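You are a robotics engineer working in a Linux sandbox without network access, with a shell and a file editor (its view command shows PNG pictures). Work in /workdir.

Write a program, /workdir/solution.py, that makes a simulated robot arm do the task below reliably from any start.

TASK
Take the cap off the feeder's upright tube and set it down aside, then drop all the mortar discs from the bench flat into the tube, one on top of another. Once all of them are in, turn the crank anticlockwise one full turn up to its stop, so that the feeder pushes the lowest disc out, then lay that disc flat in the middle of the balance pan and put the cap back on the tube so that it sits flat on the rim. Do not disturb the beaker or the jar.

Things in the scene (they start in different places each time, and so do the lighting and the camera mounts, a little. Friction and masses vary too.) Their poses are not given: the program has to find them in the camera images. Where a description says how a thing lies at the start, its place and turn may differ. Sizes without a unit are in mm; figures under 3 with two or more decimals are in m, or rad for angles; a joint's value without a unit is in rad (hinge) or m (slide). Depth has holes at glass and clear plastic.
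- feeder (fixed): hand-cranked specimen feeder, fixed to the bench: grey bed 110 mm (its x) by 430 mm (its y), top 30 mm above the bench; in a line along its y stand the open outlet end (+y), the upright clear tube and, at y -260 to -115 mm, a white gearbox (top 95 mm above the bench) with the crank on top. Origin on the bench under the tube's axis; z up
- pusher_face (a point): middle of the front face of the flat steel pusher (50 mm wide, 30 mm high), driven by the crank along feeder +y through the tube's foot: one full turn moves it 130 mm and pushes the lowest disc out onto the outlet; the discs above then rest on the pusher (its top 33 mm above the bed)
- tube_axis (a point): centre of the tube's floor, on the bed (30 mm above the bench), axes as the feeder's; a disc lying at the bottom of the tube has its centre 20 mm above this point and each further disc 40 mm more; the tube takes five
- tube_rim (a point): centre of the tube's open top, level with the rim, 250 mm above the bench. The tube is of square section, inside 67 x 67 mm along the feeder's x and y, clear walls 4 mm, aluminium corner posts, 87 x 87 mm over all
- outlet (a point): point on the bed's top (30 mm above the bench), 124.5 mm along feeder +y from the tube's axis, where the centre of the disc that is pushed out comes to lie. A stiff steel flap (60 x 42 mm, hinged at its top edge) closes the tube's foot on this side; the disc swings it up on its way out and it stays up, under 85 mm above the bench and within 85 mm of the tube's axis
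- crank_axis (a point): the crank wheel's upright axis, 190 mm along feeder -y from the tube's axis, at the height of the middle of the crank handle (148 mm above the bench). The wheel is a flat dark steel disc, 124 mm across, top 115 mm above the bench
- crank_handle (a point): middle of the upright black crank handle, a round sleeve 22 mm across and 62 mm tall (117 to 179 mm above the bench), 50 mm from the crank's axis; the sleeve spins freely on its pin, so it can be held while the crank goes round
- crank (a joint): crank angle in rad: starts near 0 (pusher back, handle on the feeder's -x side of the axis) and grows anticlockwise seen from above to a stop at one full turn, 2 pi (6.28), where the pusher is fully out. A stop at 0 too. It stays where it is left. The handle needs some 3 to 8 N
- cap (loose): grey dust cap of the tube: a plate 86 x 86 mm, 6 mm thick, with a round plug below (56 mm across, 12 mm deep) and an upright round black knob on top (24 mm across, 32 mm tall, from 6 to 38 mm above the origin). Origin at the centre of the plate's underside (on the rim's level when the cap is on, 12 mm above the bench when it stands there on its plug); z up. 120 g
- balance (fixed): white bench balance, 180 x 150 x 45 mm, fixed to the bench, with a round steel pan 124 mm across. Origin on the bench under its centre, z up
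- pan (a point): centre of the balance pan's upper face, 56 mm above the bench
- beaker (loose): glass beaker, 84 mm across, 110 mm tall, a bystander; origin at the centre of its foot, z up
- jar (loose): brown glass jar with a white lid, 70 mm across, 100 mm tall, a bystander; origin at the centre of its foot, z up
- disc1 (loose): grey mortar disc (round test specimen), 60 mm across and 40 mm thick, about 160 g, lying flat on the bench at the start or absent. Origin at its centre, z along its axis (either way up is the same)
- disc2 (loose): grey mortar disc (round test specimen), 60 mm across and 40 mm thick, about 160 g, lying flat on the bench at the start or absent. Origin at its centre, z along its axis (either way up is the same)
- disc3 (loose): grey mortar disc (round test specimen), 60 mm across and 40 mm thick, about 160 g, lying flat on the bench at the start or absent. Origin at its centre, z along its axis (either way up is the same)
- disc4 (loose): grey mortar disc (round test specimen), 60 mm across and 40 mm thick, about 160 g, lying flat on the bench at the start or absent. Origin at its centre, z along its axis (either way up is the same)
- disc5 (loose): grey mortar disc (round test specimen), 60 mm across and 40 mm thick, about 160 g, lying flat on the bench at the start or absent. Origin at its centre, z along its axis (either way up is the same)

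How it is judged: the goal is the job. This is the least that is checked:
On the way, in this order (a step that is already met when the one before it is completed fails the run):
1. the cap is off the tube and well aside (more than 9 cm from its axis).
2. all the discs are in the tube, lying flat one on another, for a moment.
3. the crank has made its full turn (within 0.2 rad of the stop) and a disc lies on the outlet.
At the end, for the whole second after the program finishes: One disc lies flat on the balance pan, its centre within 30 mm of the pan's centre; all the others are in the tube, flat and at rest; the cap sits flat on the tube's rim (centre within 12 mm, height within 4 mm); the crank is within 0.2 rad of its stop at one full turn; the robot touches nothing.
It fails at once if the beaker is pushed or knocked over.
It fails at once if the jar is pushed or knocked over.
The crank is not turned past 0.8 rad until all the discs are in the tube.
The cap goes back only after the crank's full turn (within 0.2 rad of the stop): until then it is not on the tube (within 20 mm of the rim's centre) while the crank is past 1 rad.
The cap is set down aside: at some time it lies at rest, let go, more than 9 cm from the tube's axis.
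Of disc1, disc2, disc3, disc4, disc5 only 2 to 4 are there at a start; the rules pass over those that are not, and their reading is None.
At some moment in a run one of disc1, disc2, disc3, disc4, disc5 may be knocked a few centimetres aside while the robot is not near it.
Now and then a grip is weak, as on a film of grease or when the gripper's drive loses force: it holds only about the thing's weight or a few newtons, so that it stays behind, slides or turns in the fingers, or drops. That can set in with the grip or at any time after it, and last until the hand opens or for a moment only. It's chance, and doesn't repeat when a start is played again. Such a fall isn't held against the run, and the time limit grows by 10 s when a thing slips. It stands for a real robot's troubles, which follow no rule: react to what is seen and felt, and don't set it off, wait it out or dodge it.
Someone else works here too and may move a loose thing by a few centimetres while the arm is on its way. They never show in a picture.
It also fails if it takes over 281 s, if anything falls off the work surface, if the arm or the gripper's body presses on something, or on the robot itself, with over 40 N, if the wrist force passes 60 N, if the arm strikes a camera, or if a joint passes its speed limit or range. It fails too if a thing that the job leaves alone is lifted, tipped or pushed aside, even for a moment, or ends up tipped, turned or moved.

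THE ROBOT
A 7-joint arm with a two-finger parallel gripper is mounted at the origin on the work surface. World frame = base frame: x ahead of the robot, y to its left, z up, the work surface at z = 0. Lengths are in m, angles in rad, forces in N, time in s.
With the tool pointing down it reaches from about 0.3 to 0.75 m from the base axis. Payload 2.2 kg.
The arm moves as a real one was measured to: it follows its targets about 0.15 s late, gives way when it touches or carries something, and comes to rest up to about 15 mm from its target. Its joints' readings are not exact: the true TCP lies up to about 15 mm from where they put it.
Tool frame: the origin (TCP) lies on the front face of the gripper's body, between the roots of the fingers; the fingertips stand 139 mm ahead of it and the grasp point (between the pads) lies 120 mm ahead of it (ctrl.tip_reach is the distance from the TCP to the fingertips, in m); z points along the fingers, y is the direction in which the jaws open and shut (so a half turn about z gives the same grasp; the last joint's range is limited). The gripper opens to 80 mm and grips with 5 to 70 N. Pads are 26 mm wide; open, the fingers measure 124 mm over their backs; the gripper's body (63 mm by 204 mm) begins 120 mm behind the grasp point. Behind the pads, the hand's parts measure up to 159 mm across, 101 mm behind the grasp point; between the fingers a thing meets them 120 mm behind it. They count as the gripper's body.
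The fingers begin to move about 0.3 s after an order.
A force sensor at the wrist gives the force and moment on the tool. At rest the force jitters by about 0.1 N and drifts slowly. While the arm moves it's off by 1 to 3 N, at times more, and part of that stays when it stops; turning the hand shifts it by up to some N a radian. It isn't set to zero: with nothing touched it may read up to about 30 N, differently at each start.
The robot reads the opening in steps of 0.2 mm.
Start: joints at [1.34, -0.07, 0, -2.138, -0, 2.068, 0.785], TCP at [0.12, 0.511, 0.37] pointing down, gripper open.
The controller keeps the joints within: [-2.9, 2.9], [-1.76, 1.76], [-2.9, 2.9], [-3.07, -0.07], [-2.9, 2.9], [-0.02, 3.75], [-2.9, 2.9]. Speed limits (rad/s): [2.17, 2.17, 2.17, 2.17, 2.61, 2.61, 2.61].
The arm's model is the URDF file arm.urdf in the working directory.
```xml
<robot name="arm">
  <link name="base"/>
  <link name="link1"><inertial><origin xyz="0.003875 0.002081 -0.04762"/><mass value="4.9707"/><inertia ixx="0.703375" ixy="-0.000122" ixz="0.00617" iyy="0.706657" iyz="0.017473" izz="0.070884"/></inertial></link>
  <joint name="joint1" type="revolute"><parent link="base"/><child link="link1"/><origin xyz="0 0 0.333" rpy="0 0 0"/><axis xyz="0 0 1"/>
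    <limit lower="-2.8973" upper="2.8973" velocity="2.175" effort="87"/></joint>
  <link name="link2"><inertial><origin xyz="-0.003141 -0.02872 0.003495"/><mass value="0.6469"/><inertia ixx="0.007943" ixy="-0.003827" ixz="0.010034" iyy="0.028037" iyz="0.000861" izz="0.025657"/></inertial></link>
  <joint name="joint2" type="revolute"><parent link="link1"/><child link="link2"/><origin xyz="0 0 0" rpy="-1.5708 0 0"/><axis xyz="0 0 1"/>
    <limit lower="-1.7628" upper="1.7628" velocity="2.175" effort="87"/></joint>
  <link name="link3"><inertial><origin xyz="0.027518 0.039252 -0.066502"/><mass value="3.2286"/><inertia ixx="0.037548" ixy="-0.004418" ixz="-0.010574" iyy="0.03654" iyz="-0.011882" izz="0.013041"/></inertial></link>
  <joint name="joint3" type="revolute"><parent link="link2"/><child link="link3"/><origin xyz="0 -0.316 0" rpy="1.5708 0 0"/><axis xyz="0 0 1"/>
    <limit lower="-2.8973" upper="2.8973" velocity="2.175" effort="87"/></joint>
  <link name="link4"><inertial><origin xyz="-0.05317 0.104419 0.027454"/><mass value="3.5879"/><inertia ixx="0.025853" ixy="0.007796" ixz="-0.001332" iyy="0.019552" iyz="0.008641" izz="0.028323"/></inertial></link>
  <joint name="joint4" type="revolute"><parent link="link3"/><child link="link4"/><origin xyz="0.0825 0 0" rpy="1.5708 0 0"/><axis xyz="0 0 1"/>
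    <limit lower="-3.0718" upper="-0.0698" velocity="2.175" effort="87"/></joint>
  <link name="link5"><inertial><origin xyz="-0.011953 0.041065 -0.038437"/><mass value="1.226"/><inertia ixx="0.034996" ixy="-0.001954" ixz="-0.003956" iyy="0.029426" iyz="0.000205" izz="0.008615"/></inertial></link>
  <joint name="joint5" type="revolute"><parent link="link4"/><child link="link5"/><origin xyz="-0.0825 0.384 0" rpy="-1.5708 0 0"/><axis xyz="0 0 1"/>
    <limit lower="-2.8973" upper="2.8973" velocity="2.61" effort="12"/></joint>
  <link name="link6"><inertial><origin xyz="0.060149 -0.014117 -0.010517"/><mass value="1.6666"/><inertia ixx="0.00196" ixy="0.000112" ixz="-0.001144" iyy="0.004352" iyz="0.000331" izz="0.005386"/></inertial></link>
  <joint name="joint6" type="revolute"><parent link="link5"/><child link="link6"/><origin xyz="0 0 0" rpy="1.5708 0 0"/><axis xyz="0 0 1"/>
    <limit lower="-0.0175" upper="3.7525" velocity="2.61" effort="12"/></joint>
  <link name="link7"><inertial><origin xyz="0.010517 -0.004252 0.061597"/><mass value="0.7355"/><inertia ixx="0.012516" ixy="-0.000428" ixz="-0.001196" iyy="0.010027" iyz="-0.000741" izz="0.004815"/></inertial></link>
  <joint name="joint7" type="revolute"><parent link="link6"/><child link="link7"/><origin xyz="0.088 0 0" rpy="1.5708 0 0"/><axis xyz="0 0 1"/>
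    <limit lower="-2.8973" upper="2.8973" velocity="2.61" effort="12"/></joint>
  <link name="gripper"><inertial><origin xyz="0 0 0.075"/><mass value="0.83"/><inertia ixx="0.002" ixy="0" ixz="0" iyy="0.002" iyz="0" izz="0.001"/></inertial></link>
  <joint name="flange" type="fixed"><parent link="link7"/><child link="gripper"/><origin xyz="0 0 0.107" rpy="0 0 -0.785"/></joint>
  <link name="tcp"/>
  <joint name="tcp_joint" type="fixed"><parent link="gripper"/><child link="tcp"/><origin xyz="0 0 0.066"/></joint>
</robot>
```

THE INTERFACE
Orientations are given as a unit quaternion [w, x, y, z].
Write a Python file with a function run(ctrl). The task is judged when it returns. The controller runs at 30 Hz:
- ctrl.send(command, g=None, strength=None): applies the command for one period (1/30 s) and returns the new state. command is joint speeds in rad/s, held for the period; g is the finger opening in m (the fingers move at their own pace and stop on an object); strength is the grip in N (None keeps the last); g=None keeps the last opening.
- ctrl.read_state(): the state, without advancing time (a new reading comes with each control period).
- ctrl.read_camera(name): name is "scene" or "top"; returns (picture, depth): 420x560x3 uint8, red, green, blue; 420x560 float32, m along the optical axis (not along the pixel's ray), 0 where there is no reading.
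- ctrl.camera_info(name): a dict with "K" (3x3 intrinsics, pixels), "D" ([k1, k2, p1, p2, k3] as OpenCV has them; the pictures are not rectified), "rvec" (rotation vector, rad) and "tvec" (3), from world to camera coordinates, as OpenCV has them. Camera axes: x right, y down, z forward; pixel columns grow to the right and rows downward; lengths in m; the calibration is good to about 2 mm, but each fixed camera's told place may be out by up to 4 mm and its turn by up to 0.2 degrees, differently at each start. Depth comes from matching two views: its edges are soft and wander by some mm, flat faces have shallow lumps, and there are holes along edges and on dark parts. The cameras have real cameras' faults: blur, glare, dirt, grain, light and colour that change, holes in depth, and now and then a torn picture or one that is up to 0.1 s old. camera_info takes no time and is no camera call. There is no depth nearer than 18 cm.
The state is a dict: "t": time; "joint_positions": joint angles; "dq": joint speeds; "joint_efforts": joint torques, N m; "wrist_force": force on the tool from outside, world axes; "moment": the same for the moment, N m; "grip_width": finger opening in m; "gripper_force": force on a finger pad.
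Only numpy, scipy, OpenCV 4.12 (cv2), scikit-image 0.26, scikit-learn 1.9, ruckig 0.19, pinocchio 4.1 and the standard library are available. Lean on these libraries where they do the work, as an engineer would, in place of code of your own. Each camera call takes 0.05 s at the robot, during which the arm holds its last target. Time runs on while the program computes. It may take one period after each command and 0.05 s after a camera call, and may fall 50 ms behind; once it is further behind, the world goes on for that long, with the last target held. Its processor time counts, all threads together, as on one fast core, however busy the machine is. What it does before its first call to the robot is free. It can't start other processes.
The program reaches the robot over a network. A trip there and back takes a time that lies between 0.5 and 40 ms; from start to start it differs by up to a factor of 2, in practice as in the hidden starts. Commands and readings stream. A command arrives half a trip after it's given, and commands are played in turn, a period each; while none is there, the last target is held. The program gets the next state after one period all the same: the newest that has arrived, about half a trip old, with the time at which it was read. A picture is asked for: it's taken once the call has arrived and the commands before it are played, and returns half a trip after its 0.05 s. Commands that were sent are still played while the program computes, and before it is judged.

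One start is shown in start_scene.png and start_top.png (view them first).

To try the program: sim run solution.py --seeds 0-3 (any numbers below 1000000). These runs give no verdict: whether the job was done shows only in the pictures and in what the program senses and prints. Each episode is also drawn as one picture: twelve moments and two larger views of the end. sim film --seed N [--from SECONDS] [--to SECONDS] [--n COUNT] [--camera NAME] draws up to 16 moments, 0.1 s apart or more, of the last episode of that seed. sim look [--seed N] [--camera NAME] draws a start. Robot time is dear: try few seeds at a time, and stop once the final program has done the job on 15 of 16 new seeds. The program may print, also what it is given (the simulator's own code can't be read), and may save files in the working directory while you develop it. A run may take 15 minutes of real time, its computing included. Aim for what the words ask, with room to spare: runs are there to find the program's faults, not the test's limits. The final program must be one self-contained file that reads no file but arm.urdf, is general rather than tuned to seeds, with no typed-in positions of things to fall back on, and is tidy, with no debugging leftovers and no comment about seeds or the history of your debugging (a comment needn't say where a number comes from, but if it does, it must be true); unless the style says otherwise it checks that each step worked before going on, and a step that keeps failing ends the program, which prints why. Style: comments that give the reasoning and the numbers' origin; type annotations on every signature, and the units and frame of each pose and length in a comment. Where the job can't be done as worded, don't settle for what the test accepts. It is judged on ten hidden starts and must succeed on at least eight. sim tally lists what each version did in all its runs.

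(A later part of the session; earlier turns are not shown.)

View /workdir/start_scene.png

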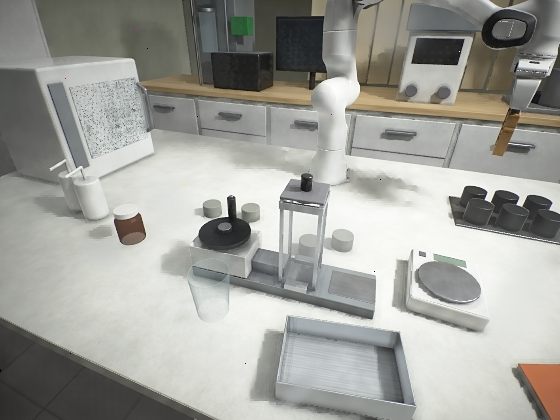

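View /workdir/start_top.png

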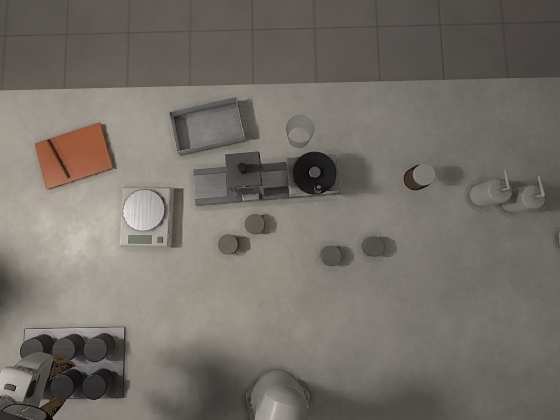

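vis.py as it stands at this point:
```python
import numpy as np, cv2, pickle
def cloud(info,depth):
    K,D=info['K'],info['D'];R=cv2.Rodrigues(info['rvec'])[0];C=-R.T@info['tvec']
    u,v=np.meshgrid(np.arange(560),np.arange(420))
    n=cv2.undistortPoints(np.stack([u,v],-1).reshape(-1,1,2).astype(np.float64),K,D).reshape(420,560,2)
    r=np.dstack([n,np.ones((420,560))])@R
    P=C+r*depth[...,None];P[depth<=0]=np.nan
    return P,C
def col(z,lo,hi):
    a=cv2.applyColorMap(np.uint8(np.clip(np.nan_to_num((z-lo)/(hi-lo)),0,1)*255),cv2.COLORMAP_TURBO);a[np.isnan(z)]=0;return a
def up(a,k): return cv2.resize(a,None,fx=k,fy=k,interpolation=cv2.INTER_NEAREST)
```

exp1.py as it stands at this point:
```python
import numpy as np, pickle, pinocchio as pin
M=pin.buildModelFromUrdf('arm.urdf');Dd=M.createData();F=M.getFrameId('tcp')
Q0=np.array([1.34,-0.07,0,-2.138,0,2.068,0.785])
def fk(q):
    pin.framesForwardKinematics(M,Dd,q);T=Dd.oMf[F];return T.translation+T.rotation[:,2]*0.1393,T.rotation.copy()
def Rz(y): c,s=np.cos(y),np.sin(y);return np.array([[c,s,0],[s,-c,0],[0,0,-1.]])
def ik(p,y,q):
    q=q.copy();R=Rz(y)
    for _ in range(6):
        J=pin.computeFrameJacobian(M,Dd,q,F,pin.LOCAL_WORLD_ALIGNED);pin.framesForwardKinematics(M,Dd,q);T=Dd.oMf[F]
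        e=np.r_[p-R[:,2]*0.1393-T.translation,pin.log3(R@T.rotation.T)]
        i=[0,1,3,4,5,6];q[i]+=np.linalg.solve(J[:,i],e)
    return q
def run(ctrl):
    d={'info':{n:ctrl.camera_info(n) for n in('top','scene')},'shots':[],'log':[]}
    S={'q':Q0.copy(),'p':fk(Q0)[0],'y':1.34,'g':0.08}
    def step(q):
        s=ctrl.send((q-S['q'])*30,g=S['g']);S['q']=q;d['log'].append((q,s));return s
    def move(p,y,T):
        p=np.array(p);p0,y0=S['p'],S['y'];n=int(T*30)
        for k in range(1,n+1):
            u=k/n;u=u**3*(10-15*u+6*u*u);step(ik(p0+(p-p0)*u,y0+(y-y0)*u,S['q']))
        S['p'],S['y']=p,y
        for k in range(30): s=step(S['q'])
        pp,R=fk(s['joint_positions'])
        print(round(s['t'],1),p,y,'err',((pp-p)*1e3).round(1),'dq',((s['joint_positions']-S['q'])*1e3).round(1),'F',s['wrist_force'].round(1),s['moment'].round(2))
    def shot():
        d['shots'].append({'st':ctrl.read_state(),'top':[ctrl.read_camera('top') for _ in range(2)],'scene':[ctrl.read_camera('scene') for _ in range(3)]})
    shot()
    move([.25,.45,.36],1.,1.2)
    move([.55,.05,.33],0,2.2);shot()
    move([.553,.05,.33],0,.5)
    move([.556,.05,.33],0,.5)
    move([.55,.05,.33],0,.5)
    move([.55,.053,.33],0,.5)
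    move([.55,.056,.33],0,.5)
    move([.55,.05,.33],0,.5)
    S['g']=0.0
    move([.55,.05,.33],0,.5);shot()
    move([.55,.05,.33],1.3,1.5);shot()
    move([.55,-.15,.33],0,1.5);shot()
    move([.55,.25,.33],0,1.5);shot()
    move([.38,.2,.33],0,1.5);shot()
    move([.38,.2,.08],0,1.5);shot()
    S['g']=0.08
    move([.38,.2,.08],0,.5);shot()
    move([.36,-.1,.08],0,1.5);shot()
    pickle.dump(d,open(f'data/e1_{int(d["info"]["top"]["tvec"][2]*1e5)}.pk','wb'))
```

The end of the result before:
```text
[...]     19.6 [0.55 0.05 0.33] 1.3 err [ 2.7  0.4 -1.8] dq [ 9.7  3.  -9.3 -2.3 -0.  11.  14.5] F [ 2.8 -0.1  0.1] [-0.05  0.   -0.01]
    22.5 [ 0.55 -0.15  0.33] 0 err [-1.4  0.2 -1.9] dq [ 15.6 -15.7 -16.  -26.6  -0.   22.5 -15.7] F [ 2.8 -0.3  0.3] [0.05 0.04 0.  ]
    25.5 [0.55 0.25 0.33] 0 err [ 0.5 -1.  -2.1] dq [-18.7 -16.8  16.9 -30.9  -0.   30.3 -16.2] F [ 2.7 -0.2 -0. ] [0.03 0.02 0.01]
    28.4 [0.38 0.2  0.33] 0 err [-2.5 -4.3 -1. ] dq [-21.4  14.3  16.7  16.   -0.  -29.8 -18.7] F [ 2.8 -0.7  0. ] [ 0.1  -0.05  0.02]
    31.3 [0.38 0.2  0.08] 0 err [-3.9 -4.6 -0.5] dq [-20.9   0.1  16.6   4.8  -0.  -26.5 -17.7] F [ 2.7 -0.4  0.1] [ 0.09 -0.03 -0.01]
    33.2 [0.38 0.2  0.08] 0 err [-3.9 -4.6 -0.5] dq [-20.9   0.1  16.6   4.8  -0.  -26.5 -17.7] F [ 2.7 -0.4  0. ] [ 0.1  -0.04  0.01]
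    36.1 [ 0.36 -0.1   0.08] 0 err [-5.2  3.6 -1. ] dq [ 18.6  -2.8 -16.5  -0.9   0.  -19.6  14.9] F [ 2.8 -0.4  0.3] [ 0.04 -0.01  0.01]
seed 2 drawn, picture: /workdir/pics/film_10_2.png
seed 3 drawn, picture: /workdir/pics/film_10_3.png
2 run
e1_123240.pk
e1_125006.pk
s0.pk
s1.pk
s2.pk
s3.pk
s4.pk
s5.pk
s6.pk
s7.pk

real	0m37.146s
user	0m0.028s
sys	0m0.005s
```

```bash
cd /workdir; rm data/e1_*; python3 - <<'E'
s=open('exp1.py').read()
s=s.replace("""        d['shots'].append({'st':ctrl.read_state(),'top':[ctrl.read_camera('top') for _ in range(2)],'scene':[ctrl.read_camera('scene') for _ in range(3)]})""",
"""        x={'st':ctrl.read_state(),'top':[ctrl.read_camera('top') for _ in range(2)],'scene':[ctrl.read_camera('scene') for _ in range(3)]}
        pickle.dump(x,open(f'data/e1_{int(d["info"]["top"]["tvec"][2]*1e5)}_{len(d["shots"])}.pk','wb'));d['shots'].append(0)""")
s=s.replace("        print(round","        if 0:print(round")
open('exp1.py','w').write(s)
E
sim run exp1.py --seeds 2-3; ls data
```

```text
seed 2: ran (37.78 s)
  peaks (forces smoothed over 0.04 s; joint_speed as a share of its limit): {'wrist_N': 2.02, 'joint_speed': 0.6}; upsets: ['disc3 was moved 19 mm at 34.2 s']
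seed 3: ran (37.85 s)
  peaks (forces smoothed over 0.04 s; joint_speed as a share of its limit): {'wrist_N': 2.01, 'joint_speed': 0.6}; upsets: ['disc3 was moved 25 mm at 29.8 s', 'disc5 knocked at 34.8 s']
seed 2 drawn, picture: /workdir/pics/film_12_2.png
seed 3 drawn, picture: /workdir/pics/film_12_3.png
2 run
e1_123240.pk
e1_123240_0.pk
e1_123240_1.pk
e1_123240_2.pk
e1_123240_3.pk
e1_123240_4.pk
e1_123240_5.pk
e1_123240_6.pk
e1_123240_7.pk
e1_123240_8.pk
e1_123240_9.pk
e1_125006.pk
e1_125006_0.pk
e1_125006_1.pk
e1_125006_2.pk
e1_125006_3.pk
e1_125006_4.pk
e1_125006_5.pk
e1_125006_6.pk
e1_125006_7.pk
e1_125006_8.pk
e1_125006_9.pk
s0.pk
s1.pk
s2.pk
s3.pk
s4.pk
s5.pk
s6.pk
s7.pk
```

```bash
cd /workdir; cat > v1.py <<'E'
from vis import *
from exp1 import fk
tag='123240'
d=pickle.load(open(f'data/e1_{tag}.pk','rb'))
def proj(info,P): return cv2.projectPoints(np.array(P,float).reshape(-1,3),info['rvec'],info['tvec'],info['K'],info['D'])[0].reshape(-1,2)
rows=[]
for n in ('scene','top'):
  r1=[];r2=[]
  for k in (1,2,3,7,8):
    x=pickle.load(open(f'data/e1_{tag}_{k}.pk','rb'))
    p,R=fk(x['st']['joint_positions'])
    u,v=proj(d['info'][n],p+[0,0,.06])[0].astype(int)
    im,dep=x[n][0];P,C=cloud(d['info'][n],dep)
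    im=np.pad(im,((70,70),(70,70),(0,0)));z=np.pad(P[...,2],70)
    a=up(im[v:v+140,u+10:u+130,::-1],3).copy();b=up(col(z[v:v+140,u+10:u+130],p[2]-.1,p[2]+.3),3)
    uv=(proj(d['info'][n],p)[0]-[u-60,v-70]+.5)*3
    cv2.circle(a,tuple(uv.astype(int)),3,(0,0,255),-1)
    r1.append(a);r2.append(b)
  rows+=[np.hstack(r1),np.hstack(r2)]
cv2.imwrite('m.png',np.vstack(rows))
E
python3 v1.py
```

View /workdir/m.png

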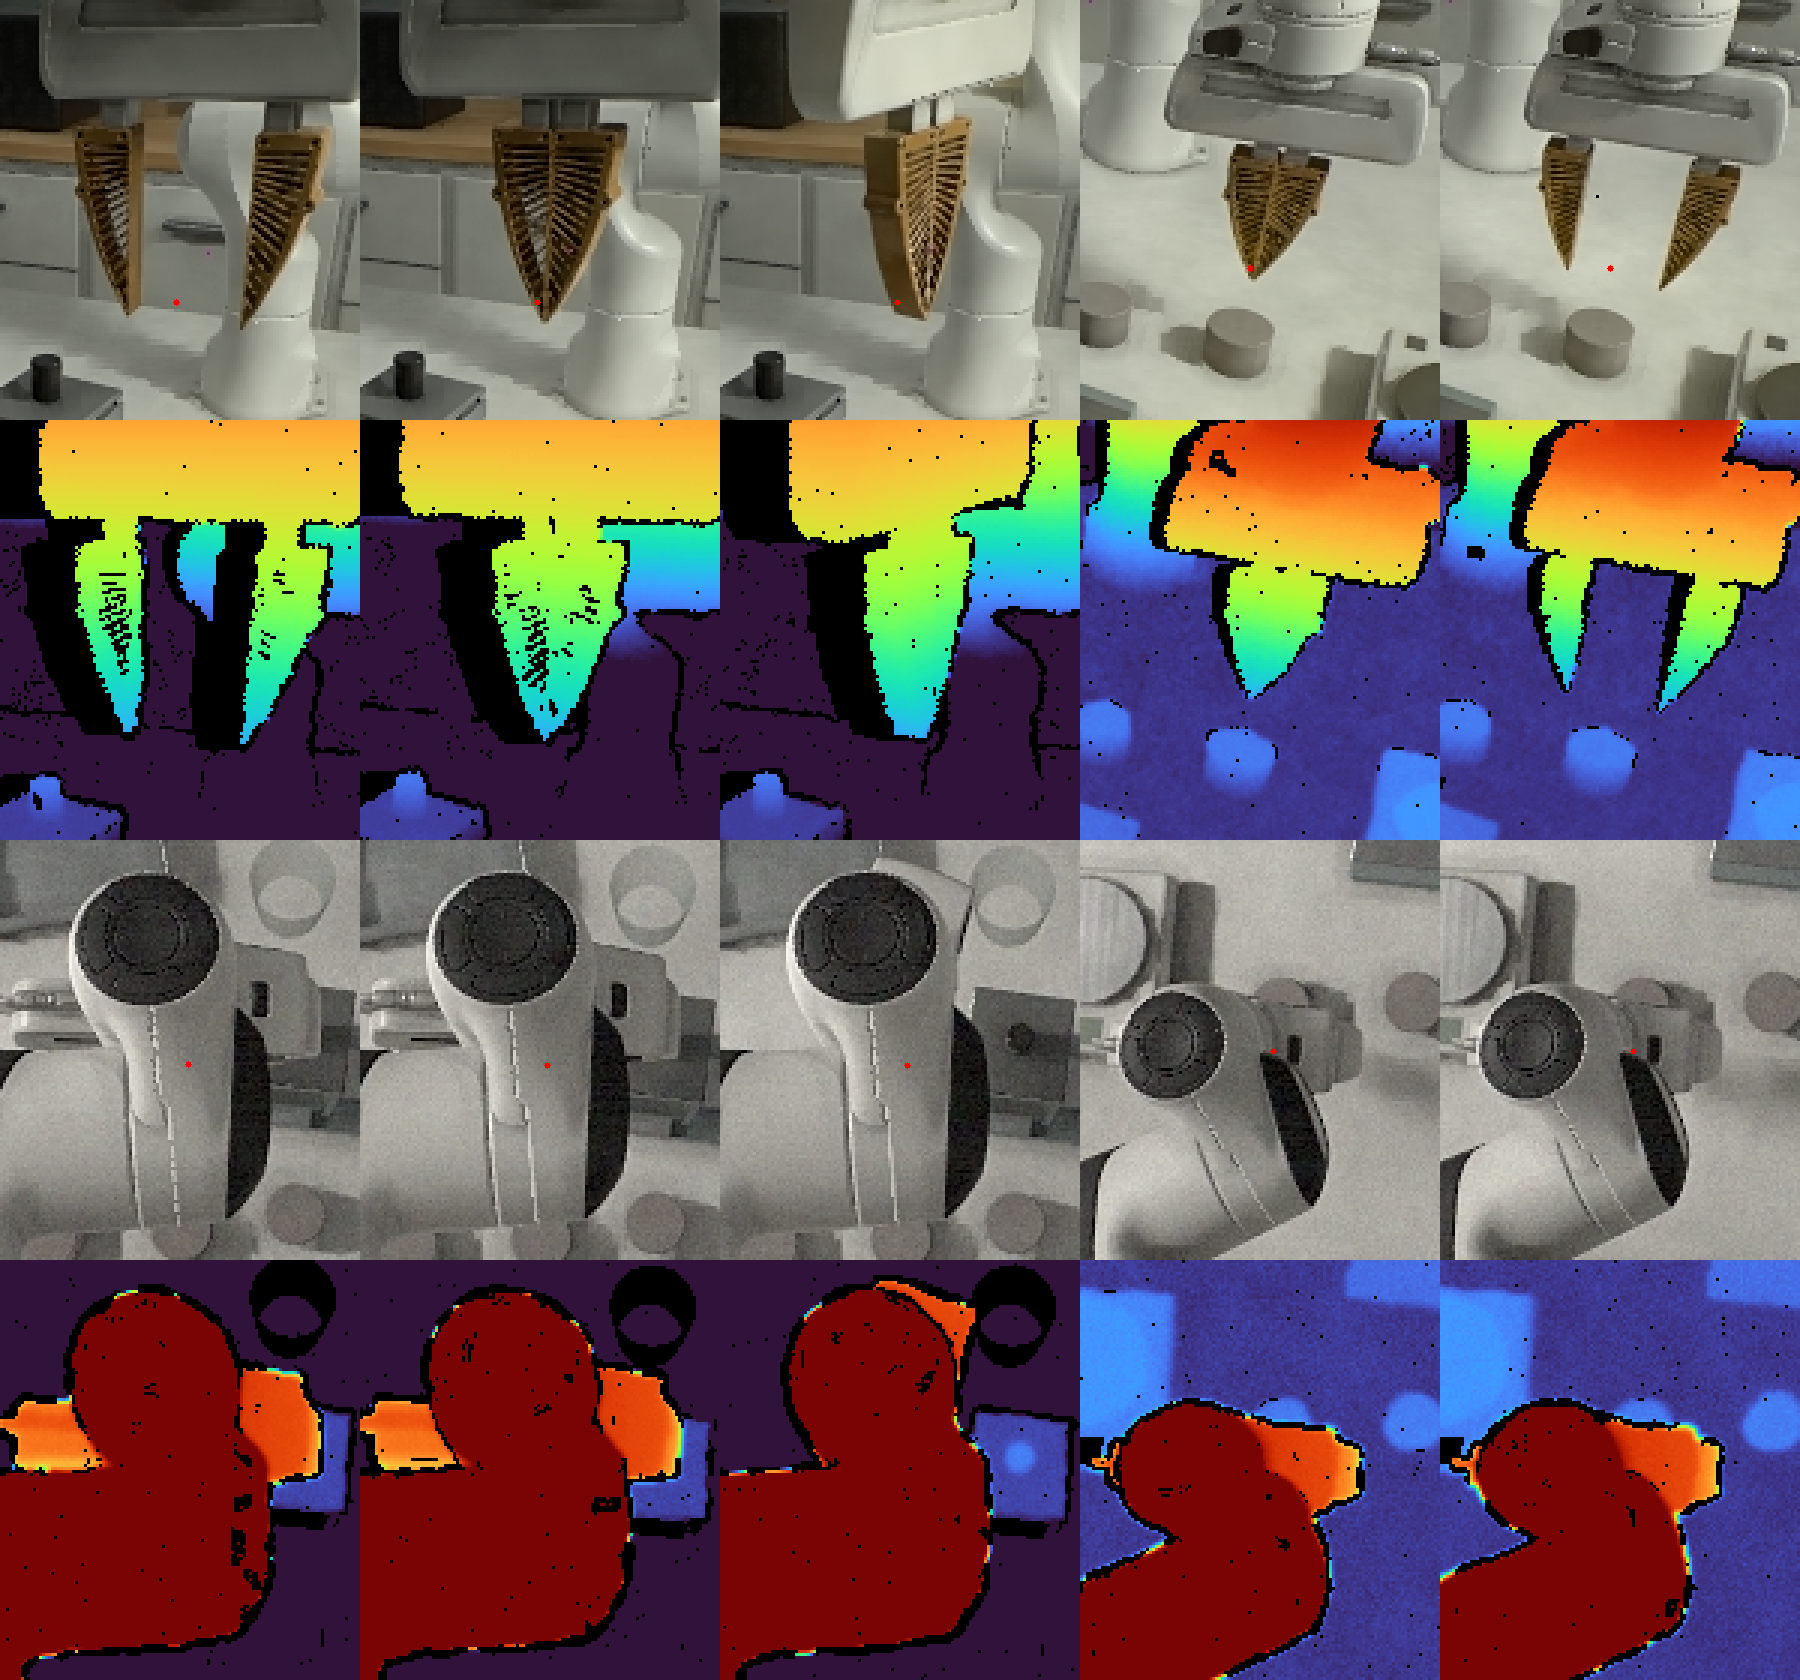

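```bash
cd /workdir; cat > v2.py <<'E'
from vis import *
rows=[]
for s in (0,5,3):
  d=pickle.load(open(f'data/s{s}.pk','rb'));r=[]
  for n in ('top','scene'):
    Z=np.array([cloud(d['info'][n],x[1])[0] for x in d[n]])
    m=np.nanmedian(Z,0);sd=np.nanstd(Z[...,2],0)
    b=(abs(m[...,2])<.012)&(m[...,0]>.1)&(m[...,0]<.85)&(abs(m[...,1])<.5)
    A=np.c_[m[b][:,:2]-[.5,0],np.ones(b.sum())];c=np.linalg.lstsq(A,m[b][:,2],rcond=None)[0]
    print(s,n,'temporal',np.nanmedian(sd[b]).round(4),'plane',c.round(4),'res',np.std(m[b][:,2]-A@c).round(4), 'frame offs',[np.nanmedian(z[b][:,2]).round(4) for z in Z])
    r.append(col(m[...,2],-.01,.01))
    if n=='top': r.append(col(Z[0][...,2]-Z[1][...,2],-.01,.01))
  rows.append(np.hstack(r))
cv2.imwrite('m.png',np.vstack(rows))
# hand cloud in tool frame
from exp1 import fk
tag='123240'
d=pickle.load(open(f'data/e1_{tag}.pk','rb'));ims=[]
for k in (1,2,3,8):
    x=pickle.load(open(f'data/e1_{tag}_{k}.pk','rb'))
    p,R=fk(x['st']['joint_positions'])
    P=np.concatenate([cloud(d['info']['scene'],f[1])[0].reshape(-1,3) for f in x['scene']]);P=P[np.isfinite(P[:,0])]
    L=(P-p)@R;L=L[(abs(L[:,0])<.12)&(abs(L[:,1])<.12)&(L[:,2]<.02)&(L[:,2]>-.3)]
    o=[]
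    for a in (1,0):
        im=np.full((640,480,3),255,np.uint8)
        for g in range(0,640,40): im[g]=220
        for g in range(0,480,40): im[:,g]=220
        c=col(L[:,1-a][:,None],-.06,.06)[:,0]
        im[((L[:,2]+.3)*2000).astype(int),((L[:,a]+.12)*2000).astype(int)]=c//2
        o.append(im)
    ims.append(np.vstack(o))
cv2.imwrite('m2.png',np.hstack(ims))
E
python3 v2.py 2>&1 | grep -v Warn
```

View /workdir/m.png

View /workdir/m2.png

```text
  m=np.nanmedian(Z,0);sd=np.nanstd(Z[...,2],0)
  var = nanvar(a, axis=axis, dtype=dtype, out=out, ddof=ddof,
0 top temporal 0.0024 plane [0.0027 0.0007 0.0009] res 0.002 frame offs [np.float64(0.0006), np.float64(0.0006), np.float64(0.0005), np.float64(0.0006), np.float64(0.0006), np.float64(0.0006)]
0 scene temporal 0.0012 plane [ 0.0015  0.0044 -0.0015] res 0.002 frame offs [np.float64(-0.0009), np.float64(-0.0009), np.float64(-0.0009), np.float64(-0.0009), np.float64(-0.0009), np.float64(-0.0008)]
5 top temporal 0.0023 plane [ 0.0015 -0.0026  0.0004] res 0.0019 frame offs [np.float64(0.0003), np.float64(0.0003), np.float64(0.0003), np.float64(0.0002), np.float64(0.0003), np.float64(0.0003)]
5 scene temporal 0.0012 plane [0.0028 0.0005 0.0004] res 0.0019 frame offs [np.float64(0.0005), np.float64(0.0005), np.float64(0.0005), np.float64(0.0005), np.float64(0.0005), np.float64(0.0005)]
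3 top temporal 0.0023 plane [ 0.0012  0.0019 -0.0008] res 0.0019 frame offs [np.float64(-0.0011), np.float64(-0.0011), np.float64(-0.001), np.float64(-0.001), np.float64(-0.0011), np.float64(-0.001)]
3 scene temporal 0.0012 plane [-0.0019  0.0033  0.0048] res 0.0014 frame offs [np.float64(0.0049), np.float64(0.0048), np.float64(0.0048), np.float64(0.0049), np.float64(0.0049), np.float64(0.0049)]
```

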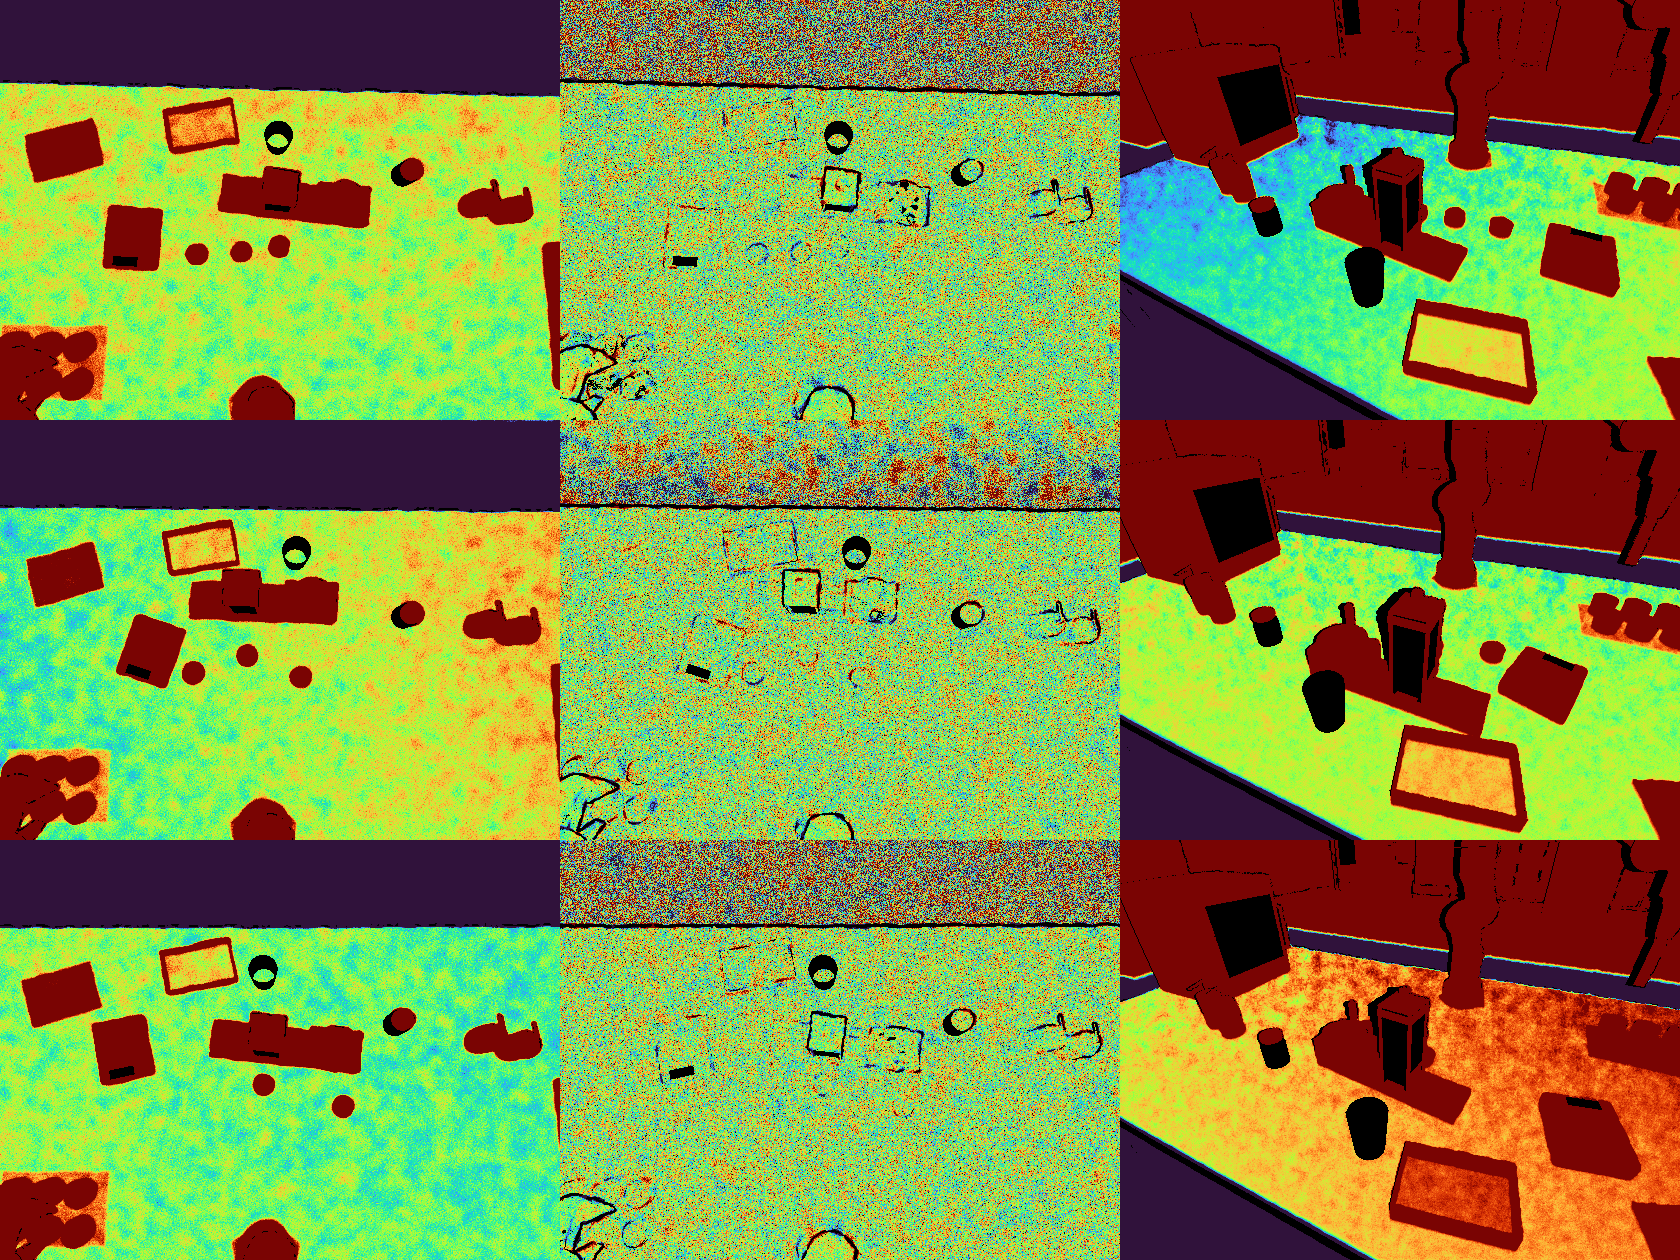

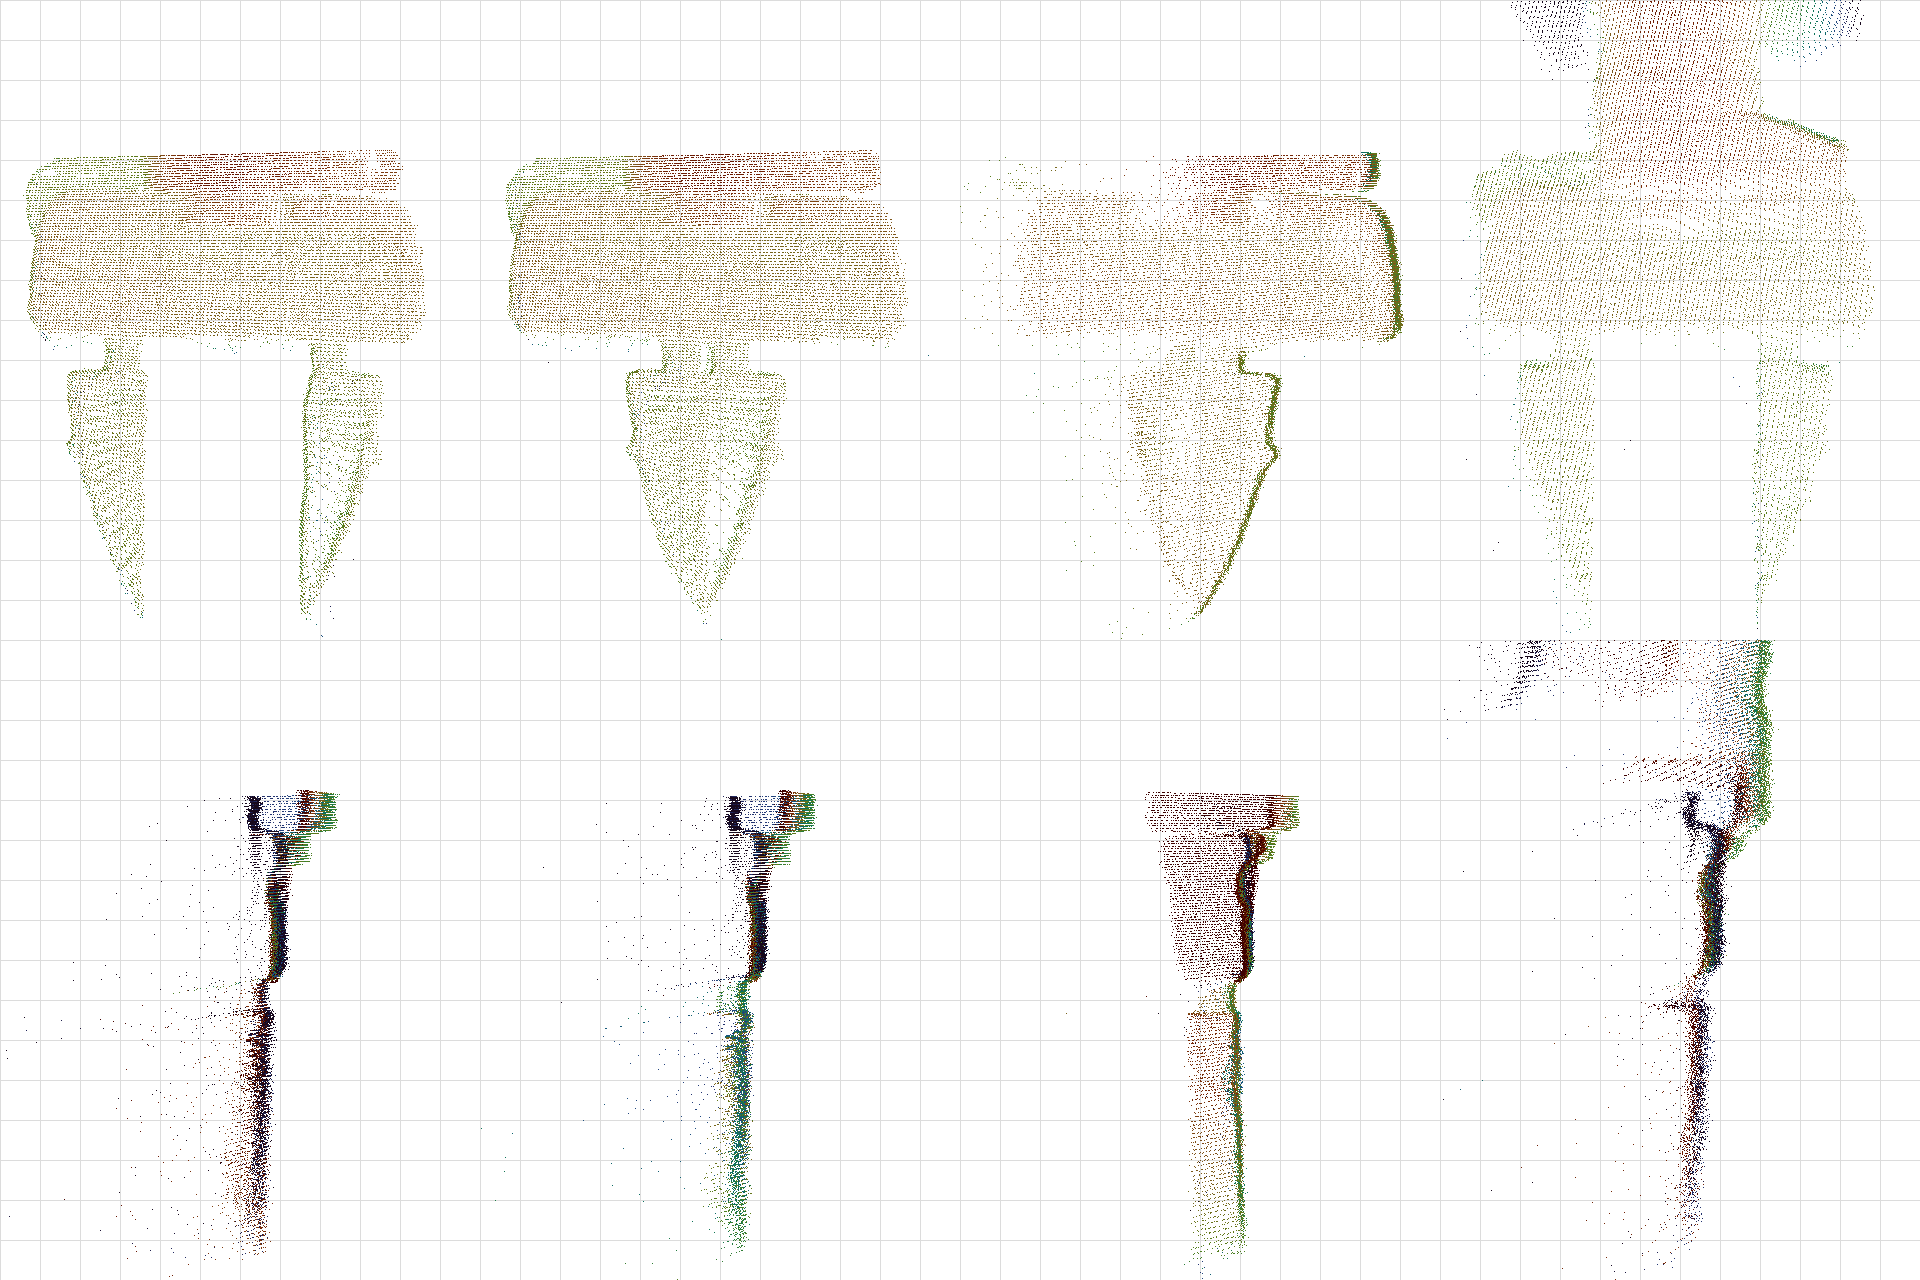

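```bash
cd /workdir; cat > dyn.py <<'E'
import pickle,numpy as np,pinocchio as pin
from exp1 import *
np.set_printoptions(precision=3,suppress=True,linewidth=160)
d=pickle.load(open('data/e1_123240.pk','rb'))
qt=np.array([l[0] for l in d['log']]);q=np.array([l[1]['joint_positions'] for l in d['log']]);dq=np.array([l[1]['dq'] for l in d['log']]);tau=np.array([l[1]['joint_efforts'] for l in d['log']]);t=np.array([l[1]['t'] for l in d['log']])
F8=M.getFrameId('gripper')
Js=np.array([pin.computeFrameJacobian(M,Dd,x,F8,pin.LOCAL_WORLD_ALIGNED).copy() for x in q])
g=np.array([pin.computeGeneralizedGravity(M,Dd,x).copy() for x in q])
for i in range(len(q)-1):
    if (i+1<len(q) and np.abs(qt[i]-qt[i-25]).max()<1e-9 and np.abs(qt[i+1]-qt[i]).max()>1e-9):
      for kx in (400,750):
        K=np.diag([40,30,50,25,35,25,10.])+Js[i].T@np.diag([kx]*3+[15]*3)@Js[i]
        print(i,kx,K@(qt[i]-q[i]), (tau[i]-g[i]) if kx==400 else '')
P=np.array([fk(x)[0] for x in q]);PT=np.array([fk(x)[0] for x in qt])
for i in range(60,165,3):print(i,round(t[i],3),PT[i]*1e3,(P[i]-PT[i-4])*1e3,d['log'][i][1]['wrist_force'])
E
python3 dyn.py
```

```text
65 400 [-0.527  0.731  0.839  0.951  0.048 -0.813  0.386] [-0.199  0.315  1.097  1.452  0.085 -0.61   0.374]
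65 750 [-0.299  0.657  1.081  1.414  0.086 -0.617  0.386] 
161 400 [-0.889  0.335  0.833  1.033  0.055 -0.089  0.385] [-0.728 -0.104  0.864  1.531  0.073  0.122  0.287]
161 750 [-0.805  0.242  0.918  1.522  0.067  0.117  0.385] 
206 400 [-0.899  0.511  0.824  1.082  0.052 -0.131  0.375] [-0.76   0.12   0.942  1.577  0.049  0.081  0.421]
206 750 [-0.827  0.491  0.896  1.568  0.063  0.094  0.375] 
251 400 [-0.88   0.512  0.843  1.084  0.052 -0.198  0.36 ] [-0.895  0.167  0.877  1.574  0.073  0.005  0.328]
251 750 [-0.802  0.474  0.921  1.573  0.063  0.025  0.36 ] 
296 400 [-0.824 -0.527  0.828  0.243  0.064 -0.365  0.379] [-0.759 -1.287  0.915  0.438  0.149 -0.412  0.416]
296 750 [-0.722 -0.983  0.931  0.483  0.079 -0.366  0.379] 
341 400 [-0.544 -0.476  0.651  0.282  0.077 -0.355  0.383] [-0.357 -1.234  0.773  0.56   0.121 -0.418  0.374]
341 750 [-0.387 -0.911  0.809  0.533  0.1   -0.346  0.383] 
386 400 [-0.208 -0.421  0.551  0.319  0.092 -0.349  0.384] [ 0.078 -1.166  0.783  0.614  0.205 -0.344  0.369]
386 750 [ 0.048 -0.832  0.81   0.579  0.13  -0.33   0.384] 
476 400 [-0.508 -0.512  0.348  0.231  0.015 -0.369  0.152] [-0.51  -1.335  0.377  0.496  0.162 -0.379  0.089]
476 750 [-0.531 -0.958  0.324  0.463  0.012 -0.372  0.152] 
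551 400 [-0.199 -0.522  0.654  0.239 -0.056 -0.366 -0.358] [-0.176 -1.295  0.632  0.513 -0.008 -0.424 -0.32 ]
551 750 [-0.222 -0.975  0.631  0.476 -0.06  -0.368 -0.358] 
626 400 [-0.797  0.514  0.625  1.036  0.062 -0.509  0.389] [-0.812  0.061  0.671  1.474  0.08  -0.272  0.445]
626 750 [-0.747  0.4    0.675  1.514  0.07  -0.307  0.389] 
701 400 [ 0.884  0.516 -0.725  1.071  0.073 -0.781  0.377] [ 1.314  0.011 -0.459  1.579  0.062 -0.593  0.389]
701 750 [ 1.19   0.315 -0.432  1.545  0.117 -0.59   0.377] 
776 400 [ 0.895 -1.17  -0.793  0.156  0.177  1.139  0.376] [ 1.093 -1.753 -0.657  0.245  0.221  1.112  0.371]
776 750 [ 1.095 -1.449 -0.575  0.272  0.216  1.111  0.376] 
896 400 [ 0.967 -0.427 -0.705  0.436  0.169  1.051  0.377] [ 1.2   -0.696 -0.513  0.495  0.123  1.058  0.29 ]
896 750 [ 1.258 -0.514 -0.419  0.638  0.165  1.107  0.377] 
60 2.425 [250. 450. 360.] [ 0.825 -0.012 -1.991] [-0.271 -2.153 -8.429]
63 2.525 [250. 450. 360.] [ 0.779  0.006 -1.984] [-0.327 -2.291 -8.479]
66 2.625 [250.01  449.986 359.999] [ 0.799  0.007 -1.957] [-0.312 -2.304 -8.398]
69 2.725 [250.609 449.189 359.939] [ 0.783 -0.002 -1.973] [-0.181 -2.231 -8.48 ]
72 2.825 [253.034 445.955 359.697] [ 0.552  0.328 -1.954] [-0.446 -2.32  -8.516]
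75 2.925 [258.207 439.057 359.179] [-0.559  1.967 -1.85 ] [-0.901 -1.489 -8.718]
78 3.025 [266.686 427.752 358.331] [-1.613  4.854 -1.658] [-0.861 -2.201 -8.418]
81 3.125 [278.706 411.725 357.129] [-1.824  8.736 -1.447] [-1.095 -1.897 -8.309]
84 3.225 [294.226 391.033 355.577] [-1.237 12.881 -1.841] [-0.472 -2.298 -8.728]
87 3.325 [312.963 366.049 353.704] [-0.93  15.772 -2.271] [-0.298 -2.383 -8.737]
90 3.425 [334.442 337.41  351.556] [-1.051 17.083 -1.754] [-1.701 -1.359 -8.07 ]
93 3.525 [358.034 305.955 349.197] [-1.957 16.834 -0.735] [ 0.384 -0.882 -7.001]
96 3.625 [382.996 272.672 346.7  ] [-3.825 15.576  0.085] [-1.31  -4.02  -8.321]
99 3.725 [408.518 238.643 344.148] [-6.429 13.796  0.425] [-1.505 -3.63  -7.381]
102 3.825 [433.758 204.989 341.624] [-9.498 11.792  0.392] [-0.47  -1.806 -7.544]
105 3.925 [457.894 172.808 339.211] [-12.793   9.511   0.856] [ 0.267 -0.882 -7.308]
108 4.025 [480.154 143.129 336.985] [-15.511   7.54    1.375] [ 1.38  -3.003 -9.259]
111 4.125 [499.866 116.845 335.013] [-17.569   5.905   0.305] [-2.098 -3.514 -8.314]
114 4.225 [516.5    94.667 333.35 ] [-17.815   4.653  -0.571] [-0.776 -2.553 -8.427]
117 4.325 [529.704  77.061 332.03 ] [-16.613   3.273  -1.262] [ 1.068 -3.406 -8.515]
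120 4.425 [539.352  64.198 331.065] [-14.761   1.483  -1.965] [-1.538 -3.153 -9.238]
123 4.525 [545.582  55.891 330.442] [-12.368  -0.08   -2.584] [-2.062 -2.973 -7.409]
126 4.625 [548.839  51.548 330.116] [-9.581 -1.051 -2.907] [-0.533 -4.087 -7.648]
129 4.725 [549.92   50.106 330.008] [-6.952 -1.536 -3.046] [ 0.322 -2.997 -8.084]
132 4.825 [550.  50. 330.] [-4.809 -1.721 -2.901] [-0.116 -2.173 -8.657]
135 4.925 [550.  50. 330.] [-3.555 -1.418 -2.446] [-0.765 -2.741 -8.567]
138 5.025 [550.  50. 330.] [-3.316 -0.646 -2.051] [-0.741 -2.28  -8.695]
141 5.125 [550.  50. 330.] [-3.259 -0.301 -1.937] [-0.655 -2.469 -8.612]
144 5.225 [550.  50. 330.] [-3.237 -0.37  -1.933] [-0.701 -2.424 -8.551]
147 5.325 [550.  50. 330.] [-3.237 -0.527 -1.917] [-0.645 -2.42  -8.47 ]
150 5.425 [550.  50. 330.] [-3.235 -0.513 -1.938] [-0.804 -2.358 -8.407]
153 5.525 [550.  50. 330.] [-3.248 -0.538 -1.934] [-0.858 -2.409 -8.421]
156 5.625 [550.  50. 330.] [-3.256 -0.503 -1.947] [-0.783 -2.426 -8.391]
159 5.725 [550.  50. 330.] [-3.232 -0.516 -1.928] [-0.762 -2.42  -8.339]
162 6.233 [550.008  50.    330.   ] [-3.234 -0.527 -1.928] [-0.777 -2.433 -8.348]
```

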